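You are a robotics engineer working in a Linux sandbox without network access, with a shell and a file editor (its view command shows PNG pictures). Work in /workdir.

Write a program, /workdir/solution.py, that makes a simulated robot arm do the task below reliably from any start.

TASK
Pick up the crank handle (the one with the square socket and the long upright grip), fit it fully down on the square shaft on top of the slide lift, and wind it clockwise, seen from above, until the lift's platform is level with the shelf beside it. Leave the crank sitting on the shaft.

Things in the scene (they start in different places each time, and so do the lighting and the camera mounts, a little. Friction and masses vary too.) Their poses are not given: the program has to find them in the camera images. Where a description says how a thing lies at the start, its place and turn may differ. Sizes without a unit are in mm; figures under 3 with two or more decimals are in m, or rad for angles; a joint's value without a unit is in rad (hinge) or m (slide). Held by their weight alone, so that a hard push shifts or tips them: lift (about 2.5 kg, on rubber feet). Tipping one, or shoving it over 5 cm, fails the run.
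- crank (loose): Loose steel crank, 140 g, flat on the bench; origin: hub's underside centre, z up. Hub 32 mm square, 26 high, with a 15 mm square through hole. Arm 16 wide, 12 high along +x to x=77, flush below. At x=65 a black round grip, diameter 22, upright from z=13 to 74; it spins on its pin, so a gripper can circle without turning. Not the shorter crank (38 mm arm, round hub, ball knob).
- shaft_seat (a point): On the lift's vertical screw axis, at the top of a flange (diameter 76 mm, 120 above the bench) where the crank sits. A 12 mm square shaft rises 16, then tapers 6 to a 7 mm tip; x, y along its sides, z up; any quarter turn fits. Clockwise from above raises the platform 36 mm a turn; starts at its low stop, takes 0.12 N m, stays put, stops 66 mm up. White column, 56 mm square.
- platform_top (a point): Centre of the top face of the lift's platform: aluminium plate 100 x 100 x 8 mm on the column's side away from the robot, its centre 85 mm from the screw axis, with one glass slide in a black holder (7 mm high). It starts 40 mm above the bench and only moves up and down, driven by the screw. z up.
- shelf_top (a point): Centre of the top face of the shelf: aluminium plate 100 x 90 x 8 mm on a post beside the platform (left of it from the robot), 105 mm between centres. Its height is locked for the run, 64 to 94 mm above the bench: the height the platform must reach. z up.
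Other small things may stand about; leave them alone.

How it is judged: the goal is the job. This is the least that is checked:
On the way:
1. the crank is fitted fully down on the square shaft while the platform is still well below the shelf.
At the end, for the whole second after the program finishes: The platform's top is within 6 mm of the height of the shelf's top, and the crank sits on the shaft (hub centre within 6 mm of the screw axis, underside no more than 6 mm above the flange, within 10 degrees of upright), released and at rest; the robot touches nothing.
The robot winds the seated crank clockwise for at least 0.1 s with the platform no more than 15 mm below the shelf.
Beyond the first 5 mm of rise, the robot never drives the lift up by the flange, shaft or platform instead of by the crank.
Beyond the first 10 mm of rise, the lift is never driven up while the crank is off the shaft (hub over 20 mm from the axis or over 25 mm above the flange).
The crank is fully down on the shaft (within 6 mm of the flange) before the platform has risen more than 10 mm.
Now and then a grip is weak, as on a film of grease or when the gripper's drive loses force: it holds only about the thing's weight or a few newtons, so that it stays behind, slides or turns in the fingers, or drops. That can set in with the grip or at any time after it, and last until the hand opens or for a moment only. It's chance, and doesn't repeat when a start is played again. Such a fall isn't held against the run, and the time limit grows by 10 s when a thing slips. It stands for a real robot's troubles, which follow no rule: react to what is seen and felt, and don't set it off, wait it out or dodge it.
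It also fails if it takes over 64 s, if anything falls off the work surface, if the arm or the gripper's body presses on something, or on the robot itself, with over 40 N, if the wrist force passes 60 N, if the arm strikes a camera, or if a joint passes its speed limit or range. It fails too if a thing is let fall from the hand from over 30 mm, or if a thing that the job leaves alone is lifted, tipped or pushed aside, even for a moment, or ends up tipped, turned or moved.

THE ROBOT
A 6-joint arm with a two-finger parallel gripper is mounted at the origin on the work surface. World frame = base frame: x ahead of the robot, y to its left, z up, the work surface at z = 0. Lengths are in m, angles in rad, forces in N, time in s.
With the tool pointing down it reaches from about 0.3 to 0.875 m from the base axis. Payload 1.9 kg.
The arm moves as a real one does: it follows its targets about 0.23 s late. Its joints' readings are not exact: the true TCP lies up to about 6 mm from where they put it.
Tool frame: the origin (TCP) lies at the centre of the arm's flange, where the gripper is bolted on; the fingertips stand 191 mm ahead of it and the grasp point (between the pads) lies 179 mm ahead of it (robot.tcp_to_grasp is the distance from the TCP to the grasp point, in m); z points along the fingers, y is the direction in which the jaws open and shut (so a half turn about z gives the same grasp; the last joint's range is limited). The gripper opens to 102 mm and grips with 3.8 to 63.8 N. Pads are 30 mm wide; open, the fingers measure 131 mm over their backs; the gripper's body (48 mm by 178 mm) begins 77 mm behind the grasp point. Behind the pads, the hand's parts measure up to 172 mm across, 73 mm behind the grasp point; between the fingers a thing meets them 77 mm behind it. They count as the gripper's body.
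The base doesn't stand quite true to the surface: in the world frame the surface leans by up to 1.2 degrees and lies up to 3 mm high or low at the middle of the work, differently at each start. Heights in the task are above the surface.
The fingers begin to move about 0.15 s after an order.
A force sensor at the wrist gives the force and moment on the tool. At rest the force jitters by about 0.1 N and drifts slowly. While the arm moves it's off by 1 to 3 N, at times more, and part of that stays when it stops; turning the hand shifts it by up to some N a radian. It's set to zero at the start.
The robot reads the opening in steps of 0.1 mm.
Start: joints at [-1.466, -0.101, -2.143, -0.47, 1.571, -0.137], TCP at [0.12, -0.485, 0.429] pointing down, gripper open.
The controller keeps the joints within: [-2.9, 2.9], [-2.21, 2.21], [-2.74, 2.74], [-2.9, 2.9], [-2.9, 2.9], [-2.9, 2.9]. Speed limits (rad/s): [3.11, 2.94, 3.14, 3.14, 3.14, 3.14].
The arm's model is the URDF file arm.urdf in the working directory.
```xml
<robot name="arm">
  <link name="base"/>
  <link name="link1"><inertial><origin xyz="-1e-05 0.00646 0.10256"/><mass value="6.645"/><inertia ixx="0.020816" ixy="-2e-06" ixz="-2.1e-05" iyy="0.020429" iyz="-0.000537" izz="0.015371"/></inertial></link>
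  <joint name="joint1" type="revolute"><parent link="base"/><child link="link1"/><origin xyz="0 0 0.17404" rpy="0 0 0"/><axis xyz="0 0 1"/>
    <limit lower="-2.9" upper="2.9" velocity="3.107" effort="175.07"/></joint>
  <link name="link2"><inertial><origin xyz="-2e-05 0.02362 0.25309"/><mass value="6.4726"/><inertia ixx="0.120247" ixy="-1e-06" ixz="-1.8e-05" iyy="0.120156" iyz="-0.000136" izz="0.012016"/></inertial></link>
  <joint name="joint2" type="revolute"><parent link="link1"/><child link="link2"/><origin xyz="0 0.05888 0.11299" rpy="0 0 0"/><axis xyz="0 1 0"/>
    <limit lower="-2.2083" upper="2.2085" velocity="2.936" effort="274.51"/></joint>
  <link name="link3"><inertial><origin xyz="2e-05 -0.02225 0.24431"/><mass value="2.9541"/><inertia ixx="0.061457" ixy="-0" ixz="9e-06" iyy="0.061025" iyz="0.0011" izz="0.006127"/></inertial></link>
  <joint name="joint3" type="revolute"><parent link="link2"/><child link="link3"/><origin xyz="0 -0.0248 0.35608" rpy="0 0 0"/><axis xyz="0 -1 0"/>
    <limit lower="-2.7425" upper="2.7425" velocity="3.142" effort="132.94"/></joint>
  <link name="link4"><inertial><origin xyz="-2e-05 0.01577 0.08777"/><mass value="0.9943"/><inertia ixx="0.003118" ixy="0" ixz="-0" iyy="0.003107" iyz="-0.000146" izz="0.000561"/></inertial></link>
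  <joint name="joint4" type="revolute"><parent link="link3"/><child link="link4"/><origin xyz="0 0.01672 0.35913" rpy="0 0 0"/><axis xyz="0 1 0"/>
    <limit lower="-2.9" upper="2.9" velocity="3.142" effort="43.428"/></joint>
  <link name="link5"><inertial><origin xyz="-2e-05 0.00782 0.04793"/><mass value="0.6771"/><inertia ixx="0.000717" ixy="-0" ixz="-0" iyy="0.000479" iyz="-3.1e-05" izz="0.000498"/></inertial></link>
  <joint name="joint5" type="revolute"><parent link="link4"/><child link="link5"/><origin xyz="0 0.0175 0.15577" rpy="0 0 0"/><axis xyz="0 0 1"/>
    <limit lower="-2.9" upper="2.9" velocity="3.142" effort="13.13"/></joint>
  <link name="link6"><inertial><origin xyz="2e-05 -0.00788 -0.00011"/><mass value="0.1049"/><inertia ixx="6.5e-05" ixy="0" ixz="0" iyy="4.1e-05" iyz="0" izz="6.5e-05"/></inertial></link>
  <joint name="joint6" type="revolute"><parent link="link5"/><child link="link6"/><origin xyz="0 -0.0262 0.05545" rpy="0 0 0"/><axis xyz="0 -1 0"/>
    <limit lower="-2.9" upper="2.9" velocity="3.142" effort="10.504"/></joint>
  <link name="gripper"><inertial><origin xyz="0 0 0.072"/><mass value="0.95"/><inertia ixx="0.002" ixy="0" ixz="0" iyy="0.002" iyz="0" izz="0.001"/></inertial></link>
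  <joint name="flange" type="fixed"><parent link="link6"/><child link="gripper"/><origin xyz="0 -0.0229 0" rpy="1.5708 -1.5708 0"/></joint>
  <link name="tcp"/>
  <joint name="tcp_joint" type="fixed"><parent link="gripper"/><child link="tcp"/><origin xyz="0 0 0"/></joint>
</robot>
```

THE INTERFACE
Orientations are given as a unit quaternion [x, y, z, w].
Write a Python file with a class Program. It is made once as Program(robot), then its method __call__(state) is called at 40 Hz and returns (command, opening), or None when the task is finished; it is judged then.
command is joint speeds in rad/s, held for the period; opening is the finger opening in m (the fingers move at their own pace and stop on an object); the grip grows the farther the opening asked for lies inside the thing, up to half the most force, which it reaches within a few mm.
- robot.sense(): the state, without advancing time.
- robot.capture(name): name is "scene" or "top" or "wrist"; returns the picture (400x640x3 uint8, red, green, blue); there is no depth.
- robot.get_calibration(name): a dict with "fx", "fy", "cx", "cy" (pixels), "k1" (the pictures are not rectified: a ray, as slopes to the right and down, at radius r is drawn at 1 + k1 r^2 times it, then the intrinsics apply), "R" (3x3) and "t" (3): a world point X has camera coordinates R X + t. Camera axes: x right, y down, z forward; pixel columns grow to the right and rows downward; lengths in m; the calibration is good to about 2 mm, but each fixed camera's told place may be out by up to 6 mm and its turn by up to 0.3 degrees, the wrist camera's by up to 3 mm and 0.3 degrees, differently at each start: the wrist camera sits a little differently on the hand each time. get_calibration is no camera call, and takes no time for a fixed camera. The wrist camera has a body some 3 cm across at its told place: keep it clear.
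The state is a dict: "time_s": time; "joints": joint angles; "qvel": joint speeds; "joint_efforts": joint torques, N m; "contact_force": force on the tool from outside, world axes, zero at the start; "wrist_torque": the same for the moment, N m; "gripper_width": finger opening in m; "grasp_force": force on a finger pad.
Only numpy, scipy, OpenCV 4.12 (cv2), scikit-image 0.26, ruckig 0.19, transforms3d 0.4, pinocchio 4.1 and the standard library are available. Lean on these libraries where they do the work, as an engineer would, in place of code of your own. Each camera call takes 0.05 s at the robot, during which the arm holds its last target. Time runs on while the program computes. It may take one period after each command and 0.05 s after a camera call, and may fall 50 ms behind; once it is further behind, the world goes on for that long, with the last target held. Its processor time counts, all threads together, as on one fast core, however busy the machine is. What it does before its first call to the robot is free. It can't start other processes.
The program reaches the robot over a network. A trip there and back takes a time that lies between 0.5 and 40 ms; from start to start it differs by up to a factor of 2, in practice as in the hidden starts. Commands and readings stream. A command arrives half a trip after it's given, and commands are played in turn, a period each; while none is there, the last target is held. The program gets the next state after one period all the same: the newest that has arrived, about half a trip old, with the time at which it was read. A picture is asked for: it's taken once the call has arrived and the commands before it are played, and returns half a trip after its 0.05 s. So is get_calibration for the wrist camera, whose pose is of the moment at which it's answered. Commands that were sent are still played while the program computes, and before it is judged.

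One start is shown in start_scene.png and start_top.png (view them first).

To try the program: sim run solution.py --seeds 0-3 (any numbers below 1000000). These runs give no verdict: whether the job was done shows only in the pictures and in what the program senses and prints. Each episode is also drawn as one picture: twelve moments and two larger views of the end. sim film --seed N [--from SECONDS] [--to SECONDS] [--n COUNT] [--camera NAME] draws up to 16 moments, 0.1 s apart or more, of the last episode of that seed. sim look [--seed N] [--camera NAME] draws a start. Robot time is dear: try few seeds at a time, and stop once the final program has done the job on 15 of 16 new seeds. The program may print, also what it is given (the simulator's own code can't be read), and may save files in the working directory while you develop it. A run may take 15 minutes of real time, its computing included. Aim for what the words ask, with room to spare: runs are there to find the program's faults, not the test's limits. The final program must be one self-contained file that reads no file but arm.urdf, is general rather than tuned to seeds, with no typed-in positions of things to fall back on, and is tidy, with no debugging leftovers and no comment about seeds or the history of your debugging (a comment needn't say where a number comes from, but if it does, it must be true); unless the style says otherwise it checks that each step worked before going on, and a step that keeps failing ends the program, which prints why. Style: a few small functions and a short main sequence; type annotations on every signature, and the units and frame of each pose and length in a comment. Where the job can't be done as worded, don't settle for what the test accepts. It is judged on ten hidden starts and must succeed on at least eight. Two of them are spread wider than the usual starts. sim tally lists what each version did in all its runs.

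View /workdir/start_scene.png

View /workdir/start_top.png

```bash
cd /workdir; ls -la; sim --help; sim run --help; sim look --help; sim film --help; nproc; cat arm.urdf | head -60
```

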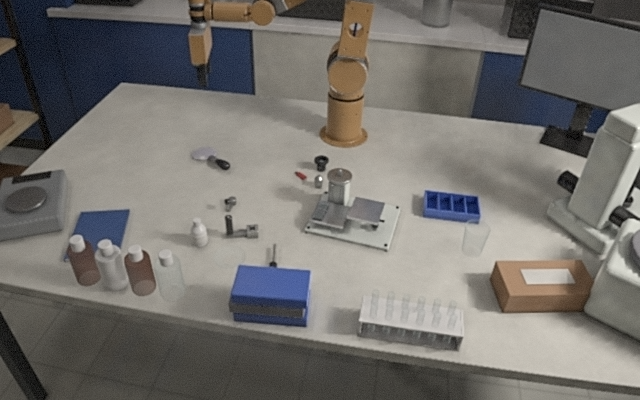

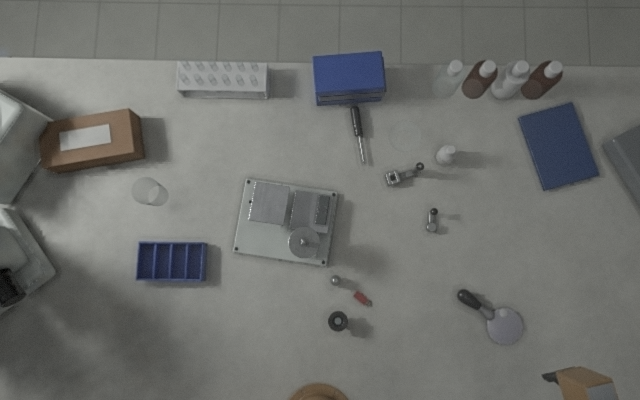

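```text
total 672
drwxr-xr-x  3 agent agent   4096 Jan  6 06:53 .
drwxr-xr-x 23 root  root    4096 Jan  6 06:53 ..
-rw-r--r--  1 agent agent   3049 Jan  1  1970 arm.urdf
drwxr-xr-x  2 agent agent   4096 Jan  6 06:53 pics
-rw-r--r--  1 agent agent 371665 Jan  1  1970 start_scene.png
-rw-r--r--  1 agent agent 295428 Jan  1  1970 start_top.png
usage: sim [-h] {run,look,film,tally} ...

positional arguments:
  {run,look,film,tally}

options:
  -h, --help            show this help message and exit
usage: sim run [-h] [--seeds SEEDS] [--film] program

positional arguments:
  program

options:
  -h, --help     show this help message and exit
  --seeds SEEDS
  --film
usage: sim look [-h] [--seed SEED] [--camera CAMERA]

options:
  -h, --help       show this help message and exit
  --seed SEED
  --camera CAMERA
usage: sim film [-h] [--seed SEED] [--from START] [--to STOP] [--n N]
                [--camera CAMERA]

options:
  -h, --help       show this help message and exit
  --seed SEED
  --from START
  --to STOP
  --n N
  --camera CAMERA
4
<robot name="arm">
  <link name="base"/>
  <link name="link1"><inertial><origin xyz="-1e-05 0.00646 0.10256"/><mass value="6.645"/><inertia ixx="0.020816" ixy="-2e-06" ixz="-2.1e-05" iyy="0.020429" iyz="-0.000537" izz="0.015371"/></inertial></link>
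  <joint name="joint1" type="revolute"><parent link="base"/><child link="link1"/><origin xyz="0 0 0.17404" rpy="0 0 0"/><axis xyz="0 0 1"/>
    <limit lower="-2.9" upper="2.9" velocity="3.107" effort="175.07"/></joint>
  <link name="link2"><inertial><origin xyz="-2e-05 0.02362 0.25309"/><mass value="6.4726"/><inertia ixx="0.120247" ixy="-1e-06" ixz="-1.8e-05" iyy="0.120156" iyz="-0.000136" izz="0.012016"/></inertial></link>
  <joint name="joint2" type="revolute"><parent link="link1"/><child link="link2"/><origin xyz="0 0.05888 0.11299" rpy="0 0 0"/><axis xyz="0 1 0"/>
    <limit lower="-2.2083" upper="2.2085" velocity="2.936" effort="274.51"/></joint>
  <link name="link3"><inertial><origin xyz="2e-05 -0.02225 0.24431"/><mass value="2.9541"/><inertia ixx="0.061457" ixy="-0" ixz="9e-06" iyy="0.061025" iyz="0.0011" izz="0.006127"/></inertial></link>
  <joint name="joint3" type="revolute"><parent link="link2"/><child link="link3"/><origin xyz="0 -0.0248 0.35608" rpy="0 0 0"/><axis xyz="0 -1 0"/>
    <limit lower="-2.7425" upper="2.7425" velocity="3.142" effort="132.94"/></joint>
  <link name="link4"><inertial><origin xyz="-2e-05 0.01577 0.08777"/><mass value="0.9943"/><inertia ixx="0.003118" ixy="0" ixz="-0" iyy="0.003107" iyz="-0.000146" izz="0.000561"/></inertial></link>
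  <joint name="joint4" type="revolute"><parent link="link3"/><child link="link4"/><origin xyz="0 0.01672 0.35913" rpy="0 0 0"/><axis xyz="0 1 0"/>
    <limit lower="-2.9" upper="2.9" velocity="3.142" effort="43.428"/></joint>
  <link name="link5"><inertial><origin xyz="-2e-05 0.00782 0.04793"/><mass value="0.6771"/><inertia ixx="0.000717" ixy="-0" ixz="-0" iyy="0.000479" iyz="-3.1e-05" izz="0.000498"/></inertial></link>
  <joint name="joint5" type="revolute"><parent link="link4"/><child link="link5"/><origin xyz="0 0.0175 0.15577" rpy="0 0 0"/><axis xyz="0 0 1"/>
    <limit lower="-2.9" upper="2.9" velocity="3.142" effort="13.13"/></joint>
  <link name="link6"><inertial><origin xyz="2e-05 -0.00788 -0.00011"/><mass value="0.1049"/><inertia ixx="6.5e-05" ixy="0" ixz="0" iyy="4.1e-05" iyz="0" izz="6.5e-05"/></inertial></link>
  <joint name="joint6" type="revolute"><parent link="link5"/><child link="link6"/><origin xyz="0 -0.0262 0.05545" rpy="0 0 0"/><axis xyz="0 -1 0"/>
    <limit lower="-2.9" upper="2.9" velocity="3.142" effort="10.504"/></joint>
  <link name="gripper"><inertial><origin xyz="0 0 0.072"/><mass value="0.95"/><inertia ixx="0.002" ixy="0" ixz="0" iyy="0.002" iyz="0" izz="0.001"/></inertial></link>
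  <joint name="flange" type="fixed"><parent link="link6"/><child link="gripper"/><origin xyz="0 -0.0229 0" rpy="1.5708 -1.5708 0"/></joint>
  <link name="tcp"/>
  <joint name="tcp_joint" type="fixed"><parent link="gripper"/><child link="tcp"/><origin xyz="0 0 0"/></joint>
</robot>
```

```bash
cd /workdir; ls pics; for s in 0 1 2; do sim look --seed $s --camera top; done; sim look --seed 0 --camera wrist; ls pics; sim tally
cat > probe.py <<'E'
import numpy as np, cv2, pickle, time, os
class Program:
    def __init__(s, robot):
        s.r=robot
        print([a for a in dir(robot) if not a.startswith('_')], robot.tcp_to_grasp)
        d={}
        for n in ['scene','top','wrist']:
            d[n]=(robot.capture(n),robot.get_calibration(n)); print(n,d[n][1])
        d['s']=robot.sense(); print(d['s'])
        os.makedirs('d0',exist_ok=True)
        pickle.dump(d,open('d0/%d.pkl'%time.time_ns(),'wb'))
    def __call__(s,st): return None
E
sim run probe.py --seeds 0
```

```text
picture: /workdir/pics/look_1.png
picture: /workdir/pics/look_2.png
picture: /workdir/pics/look_3.png
picture: /workdir/pics/look_4.png
look_1.png
look_2.png
look_3.png
look_4.png
no runs yet
seed 0: ran (1.47 s)
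  peaks (forces smoothed over 0.04 s; joint_speed as a share of its limit): {'wrist_N': 0.02, 'joint_speed': 0.0}
  printed:
    ['MotionError', 'capture', 'get_calibration', 'sense', 'tcp_to_grasp'] 0.1794
    scene {'fx': 512.23617043285, 'fy': 512.23617043285, 'cx': 313.6965689850048, 'cy': 197.38206764358162, 'k1': -0.09684639029128075, 'R': array([[-0.17318745,  0.98472254,  0.01810056],
           [ 0.61308469,  0.1221728 , -0.78051328],
           [-0.77080041, -0.12407793, -0.6248771 ]]), 't': array([ 0.09970781, -0.2464645 ,  1.95296187])}
    top {'fx': 463.4458769669674, 'fy': 463.4458769669674, 'cx': 324.5152100344378, 'cy': 205.62764544801598, 'k1': 0.01782986893653145, 'R': array([[-0.00732168, -0.99993064, -0.00922582],
           [-0.98894594,  0.008607  , -0.14802652],
           [ 0.14809566,  0.00804004, -0.98894036]]), 't': array([-0.02395926,  0.54738763,  1.15940695])}
    wrist {'fx': 430.6792121045666, 'fy': 430.6792121045666, 'cx': 311.3712101089938, 'cy': 203.44490991313222, 'k1': -0.06884684834538725, 'R': array([[-0.97082612, -0.23978223,  0.00105987],
           [-0.22903913,  0.92861988,  0.291901  ],
           [-0.07097688,  0.28314236, -0.95644795]]), 't': array([0.00777891, 0.4392779 , 0.56111276])}
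    {'time_s': 0.175, 'joints': array([-1.46598676, -0.10128145, -2.14341815, -0.46977336,  1.57080221,
           -0.13699879]), 'qvel': array([ 1.95761814e-04,  7.98938954e-04,  1.71321181e-04,  7.10500223e-04,
            3.36516841e-04, -9.83683193e-05]), 'joint_efforts': array([-9.96440567e-02, -1.83219676e+01,  1.93842681e+01, -4.51924922e+00,
           -1.94599606e-04, -4.22246026e-03]), 'contact_force': array([0.01415616, 0.03464617, 0.0115554 ]), 'wrist_torque': array([ 0.00409093, -0.002001  , -0.00532897]), 'grasp_force': 0.0, 'gripper_width': 0.102009}
1 run
```

```bash
cd /workdir; python3 -c "
import cv2,numpy as np
im=[cv2.imread(f'pics/look_{i}.png') for i in (1,2,3,4)]
print([i.shape for i in im])
cv2.imwrite('m.png',np.vstack([np.hstack(im[:2]),np.hstack(im[2:])]))
a=cv2.imread('start_top.png')[130:290,210:470];b=cv2.imread('start_scene.png')[130:290,180:440]
cv2.imwrite('m2.png',cv2.resize(np.vstack([a,b]),None,fx=4,fy=4,interpolation=cv2.INTER_CUBIC))
"
```

View /workdir/m.png

View /workdir/m2.png

```text
[(400, 640, 3), (400, 640, 3), (400, 640, 3), (400, 640, 3)]
```

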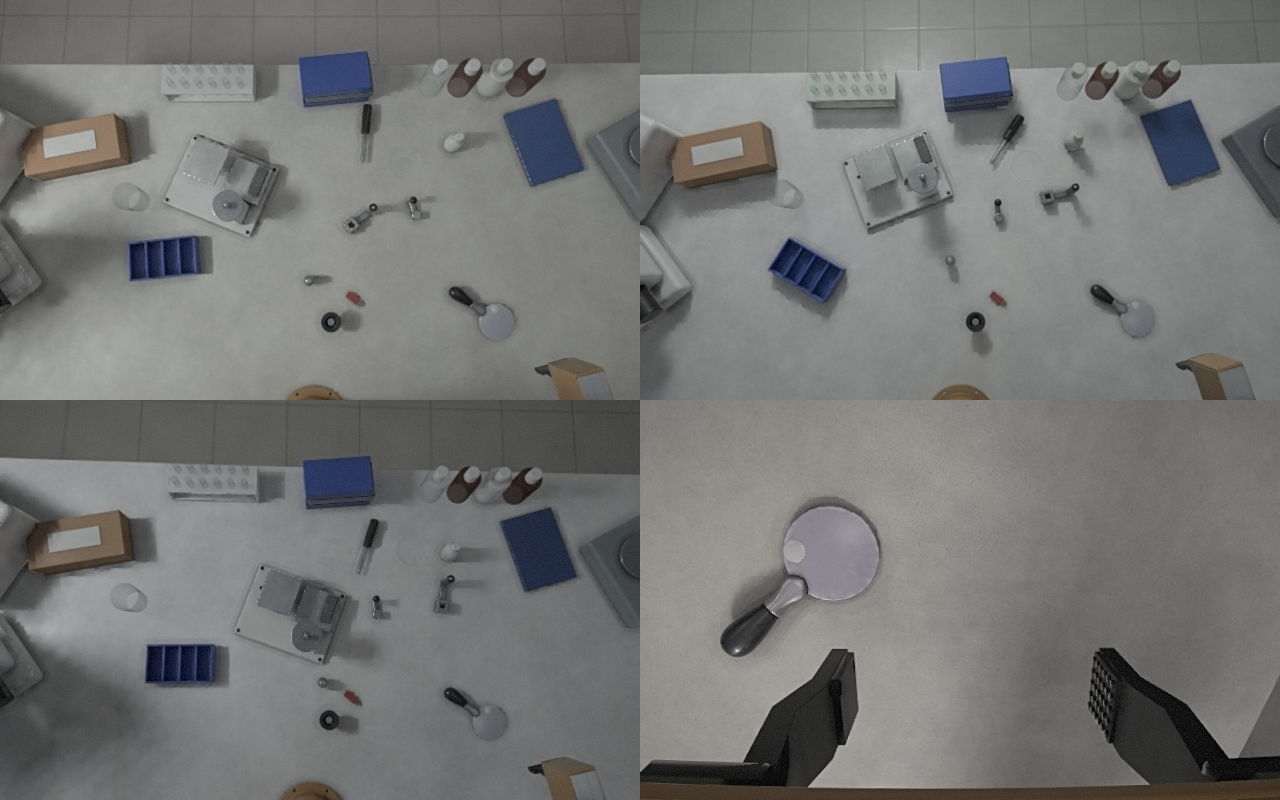

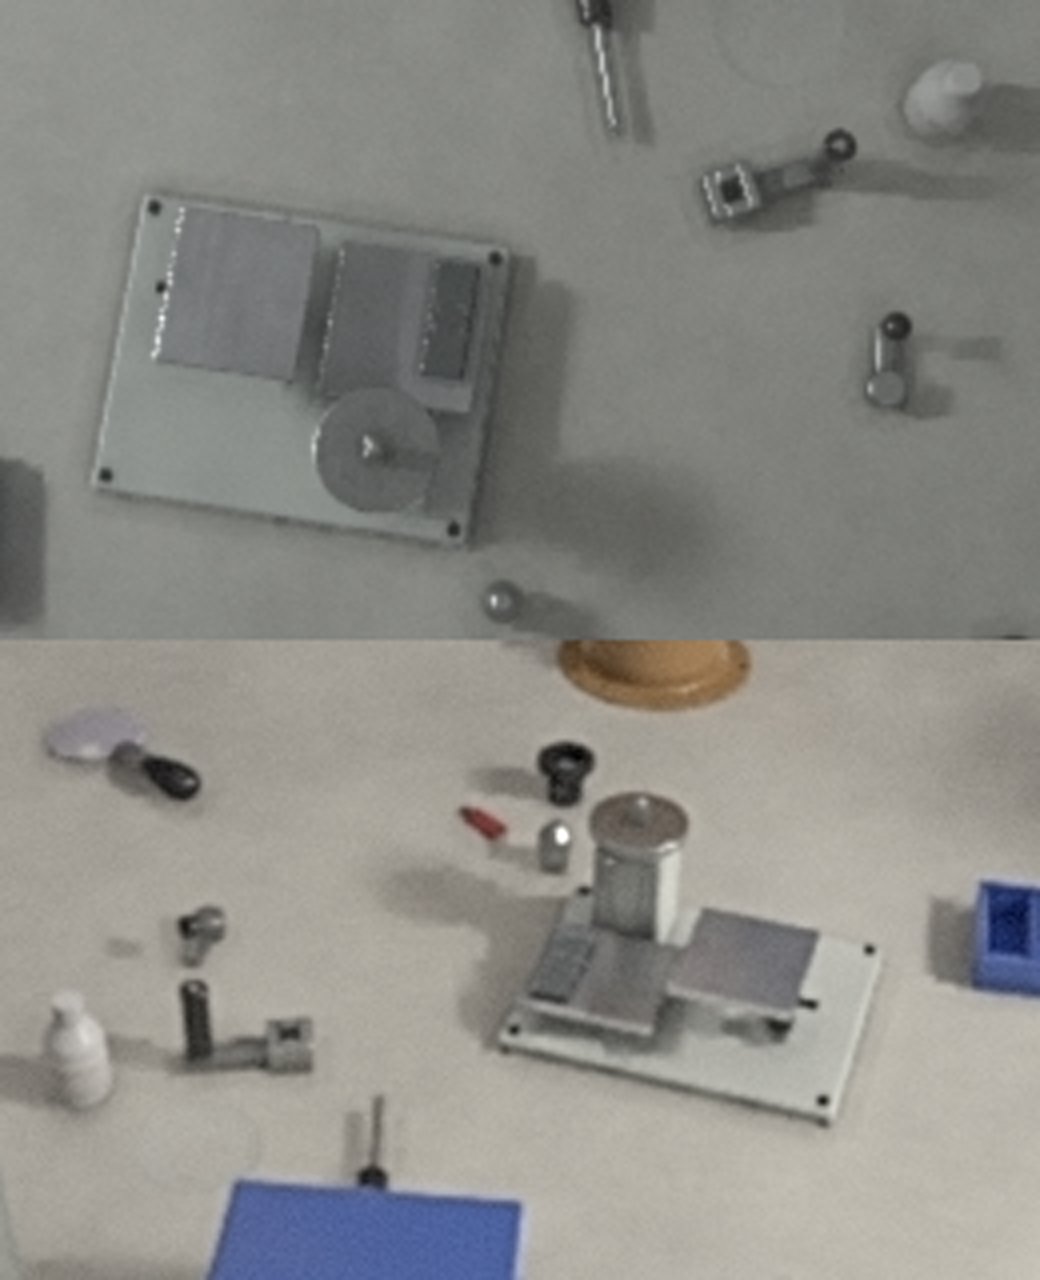

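```bash
cd /workdir; sed -i 's/; print(n,d\[n\]\[1\])//; s/; print(d\[.s.\])//; /print(\[a/d' probe.py; sim run probe.py --seeds 1-11 | tail -3; ls d0 pics
python3 -c "
import cv2,numpy as np,pickle,glob
np.set_printoptions(precision=4,suppress=True)
D=[pickle.load(open(f,'rb')) for f in sorted(glob.glob('d0/*'))]
for d in D:
  print([(-d[n][1]['R'].T@d[n][1]['t'],round(d[n][1]['fx'])) for n in ('scene','top','wrist')],d['s']['time_s'])
for n,sl in (('top',np.s_[70:350,100:540]),('scene',np.s_[90:330,100:540])):
  im=[d[n][0][sl][...,::-1] for d in D]
  cv2.imwrite(n+'_all.png',np.vstack([np.hstack(im[i:i+3]) for i in range(0,12,3)]))
"
```

View /workdir/top_all.png

View /workdir/scene_all.png

```text
seed 11: ran (1.47 s)
  peaks (forces smoothed over 0.04 s; joint_speed as a share of its limit): {'wrist_N': 0.03, 'joint_speed': 0.0}
11 run
d0:
1799218475023227657.pkl
1799218538280002132.pkl
1799218538336094178.pkl
1799218539261465897.pkl
1799218539303861407.pkl
1799218543305895595.pkl
1799218543992573327.pkl
1799218545033125526.pkl
1799218545133301885.pkl
1799218547586641883.pkl
1799218548254002091.pkl
1799218549216118122.pkl

pics:
look_1.png
look_2.png
look_3.png
look_4.png
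[(array([1.6737, 0.1742, 1.0262]), 512), (array([ 0.3695, -0.038 ,  1.2274]), 463), (array([ 0.148 , -0.5649,  0.4084]), 431)] 0.175
[(array([1.6923, 0.1653, 0.9639]), 512), (array([ 0.3722, -0.0124,  1.2486]), 463), (array([ 0.148 , -0.5651,  0.4089]), 431)] 0.1833
[(array([1.6891, 0.1778, 1.0138]), 512), (array([ 0.3586, -0.0142,  1.2501]), 463), (array([ 0.148 , -0.5651,  0.4089]), 431)] 0.1667
[(array([1.6716, 0.1705, 1.0304]), 512), (array([ 0.3512, -0.0208,  1.2464]), 463), (array([ 0.148 , -0.5649,  0.4084]), 431)] 0.1667
[(array([1.7012, 0.205 , 0.9969]), 512), (array([ 0.3673, -0.0224,  1.2543]), 463), (array([ 0.148 , -0.5649,  0.4084]), 431)] 0.175
[(array([1.6801, 0.1561, 1.0094]), 512), (array([ 0.3619, -0.0232,  1.2362]), 463), (array([ 0.148 , -0.5651,  0.4089]), 431)] 0.1833
[(array([1.6894, 0.1764, 1.001 ]), 512), (array([ 0.4063, -0.0322,  1.2436]), 463), (array([ 0.148 , -0.5651,  0.4089]), 431)] 0.175
[(array([1.7135, 0.1865, 0.9736]), 512), (array([ 0.3921, -0.0032,  1.2425]), 463), (array([ 0.148 , -0.5651,  0.4089]), 431)] 0.175
[(array([1.6583, 0.1524, 0.9976]), 512), (array([ 0.3368, -0.0432,  1.2293]), 463), (array([ 0.148 , -0.5649,  0.4084]), 431)] 0.175
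[(array([1.6941, 0.1997, 0.9766]), 512), (array([ 0.3787, -0.0055,  1.2519]), 463), (array([ 0.148 , -0.5651,  0.4089]), 431)] 0.1667
[(array([1.6901, 0.183 , 0.9933]), 512), (array([ 0.4054, -0.033 ,  1.2594]), 463), (array([ 0.148 , -0.5651,  0.4089]), 431)] 0.175
[(array([1.6602, 0.2087, 1.0114]), 512), (array([ 0.3487, -0.0137,  1.2524]), 463), (array([ 0.148 , -0.5651,  0.4089]), 431)] 0.175
```

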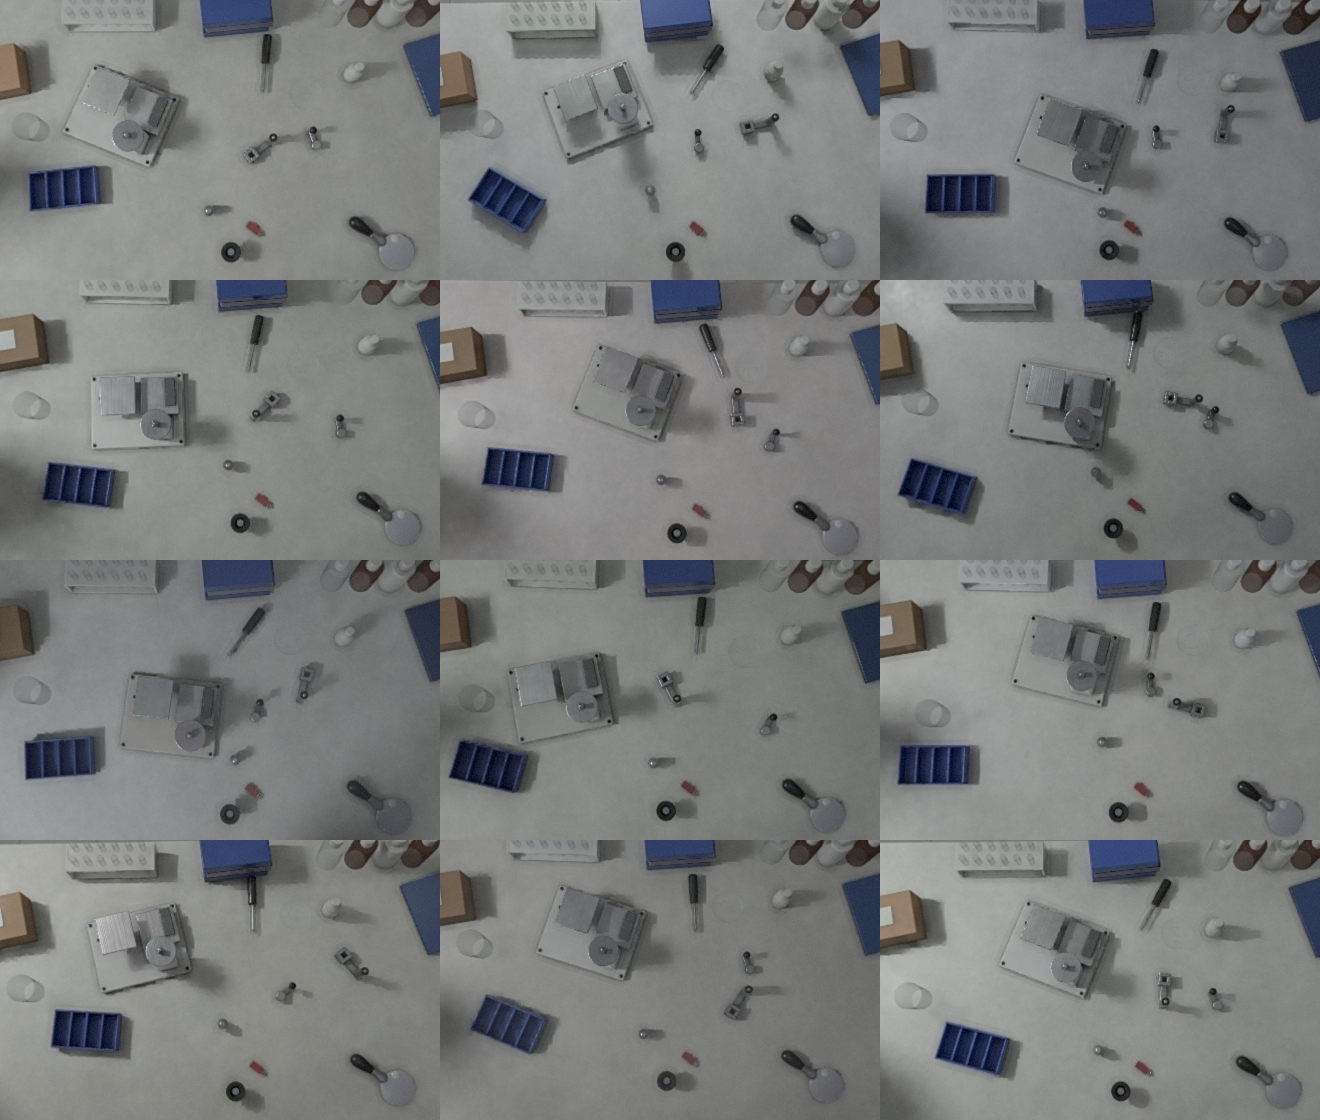

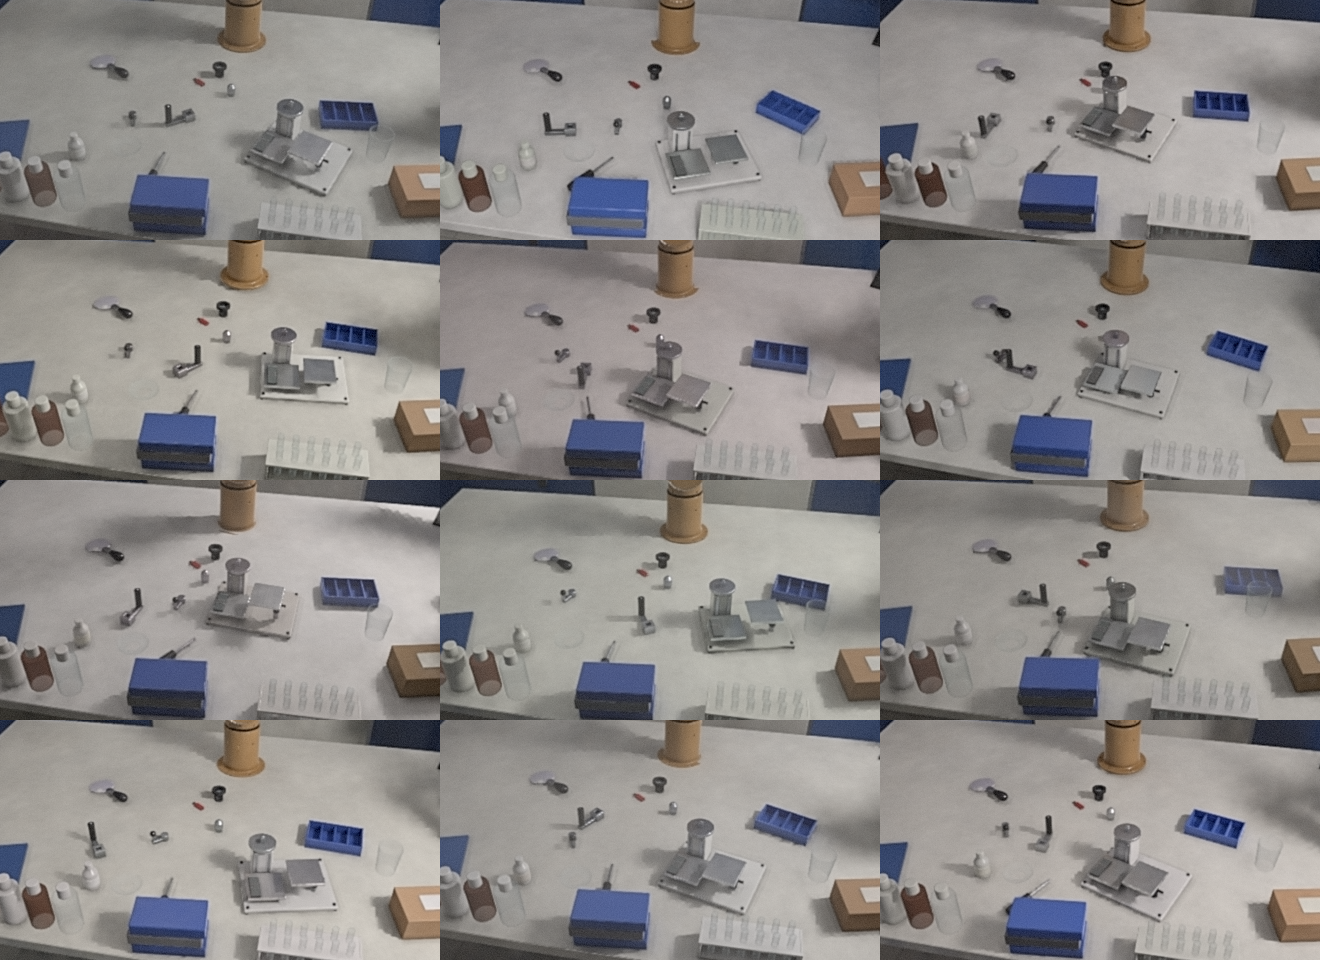

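```bash
cd /workdir; cat > t1.py <<'E'
import cv2,numpy as np,pickle,glob,pinocchio as pin
np.set_printoptions(precision=4,suppress=True,linewidth=200)
D=[pickle.load(open(f,'rb')) for f in sorted(glob.glob('d0/*'))]
m=pin.buildModelFromUrdf('arm.urdf');dd=m.createData();fid=m.getFrameId('tcp')
for d in D[:3]:
    pin.framesForwardKinematics(m,dd,d['s']['joints']);T=dd.oMf[fid].homogeneous
    c=d['wrist'][1];C=np.eye(4);C[:3,:3]=c['R'];C[:3,3]=c['t']
    print(T);print(np.linalg.inv(T)@np.linalg.inv(C))
def back(c,uv,z):
    K=np.array([[c['fx'],0,c['cx']],[0,c['fy'],c['cy']],[0,0,1]])
    p=cv2.undistortPoints(np.array(uv,float).reshape(-1,1,2),K,np.array([c['k1'],0,0,0])).reshape(-1,2)
    r=np.c_[p,np.ones(len(p))]@c['R'];o=-c['R'].T@c['t']
    return o+r*((z-o[2])/r[:,2:])
from skimage.feature import peak_local_max
import itertools
for d in D:
    g=cv2.cvtColor(d['top'][0],cv2.COLOR_RGB2GRAY)
    g=cv2.GaussianBlur(g.astype(np.float32),(0,0),.7)
    cl=cv2.morphologyEx(g,cv2.MORPH_CLOSE,np.ones((5,5)))
    s=1-g/cl
    pk=peak_local_max(s,2,threshold_abs=.25)
    P=back(d['top'][1],pk[:,::-1],.012);k=(P[:,0]>.35)&(P[:,0]<.75)&(P[:,1]>-.05)&(P[:,1]<.4)
    print(len(pk));print(np.c_[P[k,:2],s[pk[k,0],pk[k,1]]].T)
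E
python3 t1.py
```

```text
[[ 0.2395 -0.9709 -0.0002  0.1197]
 [-0.9709 -0.2395  0.0016 -0.4852]
 [-0.0016 -0.0002 -1.      0.4288]
 [ 0.      0.      0.      1.    ]]
[[ 0.0003 -0.9569 -0.2904  0.0842]
 [ 1.     -0.0001  0.0013 -0.0084]
 [-0.0013 -0.2904  0.9569  0.0202]
 [ 0.      0.      0.      1.    ]]
[[ 0.2394 -0.9709 -0.0001  0.1197]
 [-0.9709 -0.2394  0.0007 -0.4854]
 [-0.0007 -0.0001 -1.      0.4292]
 [ 0.      0.      0.      1.    ]]
[[ 0.0003 -0.9569 -0.2904  0.0842]
 [ 1.     -0.      0.0013 -0.0084]
 [-0.0013 -0.2904  0.9569  0.0202]
 [ 0.      0.      0.      1.    ]]
[[ 0.2395 -0.9709 -0.0001  0.1197]
 [-0.9709 -0.2395  0.0008 -0.4854]
 [-0.0008 -0.0001 -1.      0.4292]
 [ 0.      0.      0.      1.    ]]
[[ 0.0003 -0.9569 -0.2904  0.0842]
 [ 1.     -0.0001  0.0013 -0.0084]
 [-0.0013 -0.2904  0.9569  0.0202]
 [ 0.      0.      0.      1.    ]]
92
[[0.6521 0.4831 0.5729 0.563  0.7401 0.3833 0.3829 0.4586 0.7226 0.4481 0.4035 0.4117 0.7455 0.4325 0.5093 0.4039 0.4582 0.4908 0.4191 0.7341 0.6195 0.4295 0.4634 0.4777 0.3648 0.4684 0.5787 0.5519
  0.6772 0.5844 0.606 ]
 [0.1068 0.1764 0.3908 0.1778 0.322  0.3851 0.341  0.3911 0.2483 0.3906 0.3444 0.3864 0.3031 0.3899 0.1505 0.3861 0.3492 0.1581 0.3424 0.2784 0.136  0.3454 0.3389 0.1658 0.0212 0.3102 0.1222 0.1325
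  0.1367 0.1516 0.1412]
 [0.6573 0.6435 0.6061 0.5675 0.5297 0.464  0.4512 0.4452 0.4347 0.4181 0.4173 0.3936 0.3935 0.3883 0.3883 0.3682 0.3446 0.3295 0.3276 0.3242 0.3036 0.2951 0.2839 0.2742 0.2698 0.2655 0.2612 0.2588
  0.2583 0.2528 0.2525]]
116
[[0.6721 0.6325 0.5036 0.4267 0.5834 0.6188 0.4048 0.3994 0.3831 0.3864 0.39   0.4185 0.6206 0.4055 0.5259 0.5672 0.513  0.531  0.6504 0.5724 0.5762 0.4031 0.5542 0.5208 0.5105 0.5465]
 [0.3081 0.275  0.2466 0.3941 0.0311 0.1446 0.3566 0.3459 0.3219 0.3535 0.3984 0.3807 0.0985 0.3883 0.1502 0.0394 0.1797 0.1341 0.0628 0.0259 0.0772 0.0205 0.072  0.1636 0.1878 0.0936]
 [0.549  0.5475 0.5161 0.4891 0.4852 0.475  0.4682 0.4664 0.4586 0.4481 0.4446 0.4432 0.4321 0.3807 0.3768 0.3268 0.3092 0.302  0.2904 0.2824 0.2645 0.2629 0.2615 0.2587 0.2514 0.2508]]
123
[[ 0.6556  0.4845  0.4106  0.3533  0.4232  0.3528  0.4317  0.6026  0.3616  0.4218  0.4153  0.4186  0.3663  0.3813  0.3824  0.4379  0.5713  0.3605  0.4366  0.3949  0.397   0.4368  0.3766  0.3902
   0.5907  0.3981  0.6     0.3582  0.4378  0.3529  0.552   0.3534  0.4055  0.4372  0.4561  0.4376  0.4713]
 [ 0.1445  0.2025 -0.0179  0.3431  0.387   0.3847  0.3455  0.1481  0.3019  0.3027  0.3891  0.3446  0.3413  0.3841  0.3031  0.2825  0.0415  0.3879  0.3747  0.3458  0.3878  0.3642  0.3446  0.3035
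   0.0365  0.3014 -0.0258 -0.0214  0.2931  0.3717  0.0492  0.3327 -0.0286  0.33   -0.0439  0.3036  0.0125]
 [ 0.6741  0.6646  0.5969  0.5088  0.5049  0.4868  0.4689  0.4653  0.4517  0.4455  0.443   0.4207  0.4194  0.4166  0.393   0.3887  0.3875  0.3865  0.3737  0.372   0.3572  0.3459  0.3447  0.3412
   0.3319  0.326   0.3213  0.3181  0.2928  0.2921  0.2879  0.2789  0.2699  0.2587  0.2559  0.2514  0.2513]]
115
[[ 0.5271  0.4575  0.6378  0.3705  0.6218  0.3511  0.4417  0.3748  0.4071  0.502   0.3887  0.3713  0.6353  0.3825  0.4368]
 [ 0.1431  0.1136  0.1284  0.3279  0.3572  0.3744  0.3458  0.3707 -0.0105  0.1771 -0.0136  0.2908  0.1119  0.3818  0.2063]
 [ 0.6053  0.5966  0.5913  0.574   0.5734  0.5594  0.5308  0.4879  0.3827  0.3501  0.346   0.2894  0.2872  0.2677  0.2545]]
116
[[ 0.4447  0.6657  0.7432  0.5739  0.4969  0.3651  0.3839  0.4237  0.4398  0.3708  0.4104  0.4073  0.3835  0.4448  0.6919  0.445   0.4402  0.4286  0.3718  0.4399  0.44    0.3528  0.6877  0.3903
   0.5106  0.5675  0.4268  0.3659  0.3817  0.4997  0.6235  0.4055  0.6375  0.5297  0.4499]
 [ 0.3736 -0.043   0.1739  0.2339  0.0177  0.3822  0.3381  0.3349  0.3277  0.34    0.3369  0.3794  0.3807  0.3575  0.1778  0.3441  0.2929  0.3753  0.0026  0.317   0.3063  0.3019  0.015  -0.0025
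  -0.001   0.0513  0.2949  0.2999  0.298   0.0015 -0.016   0.2965 -0.0213 -0.0089  0.3846]
 [ 0.654   0.6363  0.626   0.5848  0.5826  0.5483  0.5208  0.5121  0.5097  0.5026  0.4781  0.4523  0.4309  0.4296  0.4179  0.4068  0.3944  0.3893  0.3742  0.3604  0.3595  0.3407  0.3377  0.3264
   0.3196  0.3112  0.2993  0.2955  0.2841  0.278   0.2749  0.273   0.2581  0.2519  0.2504]]
155
[[ 0.4642  0.5025  0.6395  0.3973  0.6819  0.3581  0.4715  0.3658  0.6265  0.4833  0.5703  0.4598  0.486   0.3838  0.5866  0.5947  0.3807  0.3918  0.6029  0.4803  0.4657  0.4774  0.457   0.6283
   0.5129  0.6193  0.3548  0.5391  0.4891  0.5539  0.4512  0.3676]
 [-0.0045  0.2232 -0.0367  0.3916  0.1903  0.3643  0.1171  0.3619  0.1845  0.1886  0.0877  0.051   0.1966  0.3573  0.085   0.0823  0.3311  0.3731  0.0796  0.1701  0.0907  0.1542  0.0405 -0.0473
   0.04    0.0795  0.3226 -0.0002  0.2178  0.0771  0.0088  0.3178]
 [ 0.6814  0.6561  0.6483  0.6292  0.609   0.5727  0.553   0.5316  0.4921  0.4821  0.4789  0.4776  0.4765  0.4604  0.4445  0.4374  0.4259  0.4239  0.4153  0.3919  0.3832  0.3758  0.3732  0.3605
   0.3296  0.324   0.32    0.3162  0.288   0.2701  0.2669  0.2581]]
86
[[ 0.6003  0.421   0.3976  0.5789  0.6065  0.549   0.6114  0.4712  0.6091  0.609   0.3978  0.4522  0.3852  0.3515  0.383   0.3592  0.3545  0.3748  0.424 ]
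 [ 0.2194  0.2366  0.0065 -0.012   0.1605  0.2122  0.2091  0.0236  0.174   0.1821 -0.0067  0.0604  0.3979  0.3934  0.3559  0.3964  0.3518  0.3947 -0.009 ]
 [ 0.5673  0.5655  0.5192  0.4716  0.4174  0.4017  0.3731  0.3536  0.3496  0.3465  0.327   0.2796  0.2779  0.2774  0.2748  0.2675  0.2667  0.2634  0.2586]]
109
[[ 0.5923  0.4756  0.5996  0.6526  0.5413  0.4229  0.3549  0.3652  0.373   0.3879  0.5734  0.5138  0.5545  0.3603  0.3532  0.3785]
 [-0.0338  0.1092  0.3766  0.1508  0.1489  0.3342  0.3684  0.364   0.3619  0.3912 -0.0396  0.1768  0.3553 -0.0077  0.3272 -0.0072]
 [ 0.8161  0.7062  0.636   0.6305  0.5976  0.5913  0.5363  0.4968  0.4863  0.3754  0.3582  0.3331  0.3118  0.2895  0.2579  0.2507]]
117
[[ 0.581   0.5321  0.7098  0.3866  0.7078  0.3606  0.7281  0.3762  0.4339  0.5379  0.527   0.3981  0.696   0.7074  0.602   0.5488  0.3825  0.7255  0.679   0.6705  0.4156]
 [ 0.2399  0.0143 -0.0263  0.3942  0.1982  0.3945  0.0453  0.3932  0.0059 -0.0015  0.0009  0.3554  0.0879  0.0856  0.0516 -0.0038  0.3541  0.0343  0.0926  0.095   0.0053]
 [ 0.6582  0.6242  0.6041  0.5135  0.4292  0.4172  0.3713  0.3543  0.3243  0.303   0.3016  0.2923  0.2885  0.2861  0.2833  0.2826  0.282   0.2756  0.2616  0.2611  0.2508]]
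126
[[ 0.4586  0.5826  0.4662  0.537   0.5395  0.4623  0.5226  0.5419  0.3968  0.7085  0.3864  0.4452  0.444   0.525   0.5273  0.5339  0.4084  0.5467  0.4256  0.38    0.4657  0.3876  0.4177  0.4659
   0.4621  0.5567  0.6285  0.4215  0.666   0.5592  0.4165  0.458   0.4376  0.4034  0.4455  0.3846  0.6525  0.3711  0.5788  0.4369  0.5323  0.5689  0.5664  0.4399  0.5834  0.4207  0.4497  0.6071]
 [ 0.2949  0.0804  0.377   0.2181  0.21    0.3346  0.2849  0.1966  0.3467  0.3435  0.3466  0.3845  0.3423  0.2742  0.2609  0.3037  0.3863  0.1724  0.3446  0.3045  0.3585  0.3885  0.3445  0.3664
   0.3241  0.1374  0.1503  0.3866  0.3213  0.1266  0.3024  0.2737  0.3026  0.3022  0.3     0.3753  0.112   0.2677  0.1453 -0.0186  0.2422  0.0806  0.0887 -0.0081  0.1128  0.2628  0.2604  0.0719]
 [ 0.6728  0.664   0.6564  0.5583  0.5554  0.5494  0.5401  0.528   0.5156  0.5131  0.512   0.5081  0.506   0.5008  0.4953  0.495   0.4947  0.4878  0.4742  0.4655  0.4615  0.4558  0.4553  0.448
   0.4412  0.4359  0.4324  0.4261  0.4227  0.4144  0.4055  0.4018  0.4007  0.3876  0.3689  0.36    0.3503  0.3442  0.3094  0.3024  0.2984  0.2861  0.2848  0.2641  0.2628  0.2616  0.2589  0.2585]]
73
[[0.5213 0.6958 0.5868 0.6003 0.3591 0.375  0.4079 0.5243 0.5325]
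 [0.0859 0.0369 0.3079 0.094  0.0271 0.0276 0.323  0.0725 0.0701]
 [0.5412 0.5388 0.5232 0.3739 0.3086 0.3003 0.282  0.2742 0.2707]]
120
[[ 0.4983  0.5821  0.4014  0.575   0.6667  0.3669  0.3826  0.3905  0.3751  0.3614  0.3542  0.383   0.3743  0.3742  0.3744  0.377   0.385   0.5009  0.3851  0.6789  0.6968  0.5697  0.3663  0.6676
   0.4068  0.6276  0.3506  0.3959  0.5445  0.6192]
 [ 0.0587  0.2714  0.3647  0.0534 -0.007   0.3367  0.332   0.3297  0.3768  0.2968  0.3838  0.3771  0.2654  0.2521  0.2893  0.2735  0.2923  0.0425  0.3056  0.1032  0.2138  0.0942  0.2519  0.1086
   0.3835  0.0206  0.2568  0.3458  0.0263  0.0234]
 [ 0.6101  0.5613  0.5573  0.5252  0.4834  0.4774  0.4395  0.4378  0.427   0.4128  0.3798  0.3764  0.3751  0.3705  0.3651  0.3515  0.3465  0.3352  0.3228  0.3226  0.3216  0.3111  0.3105  0.3049
   0.2999  0.2761  0.269   0.2684  0.2604  0.2533]]
```

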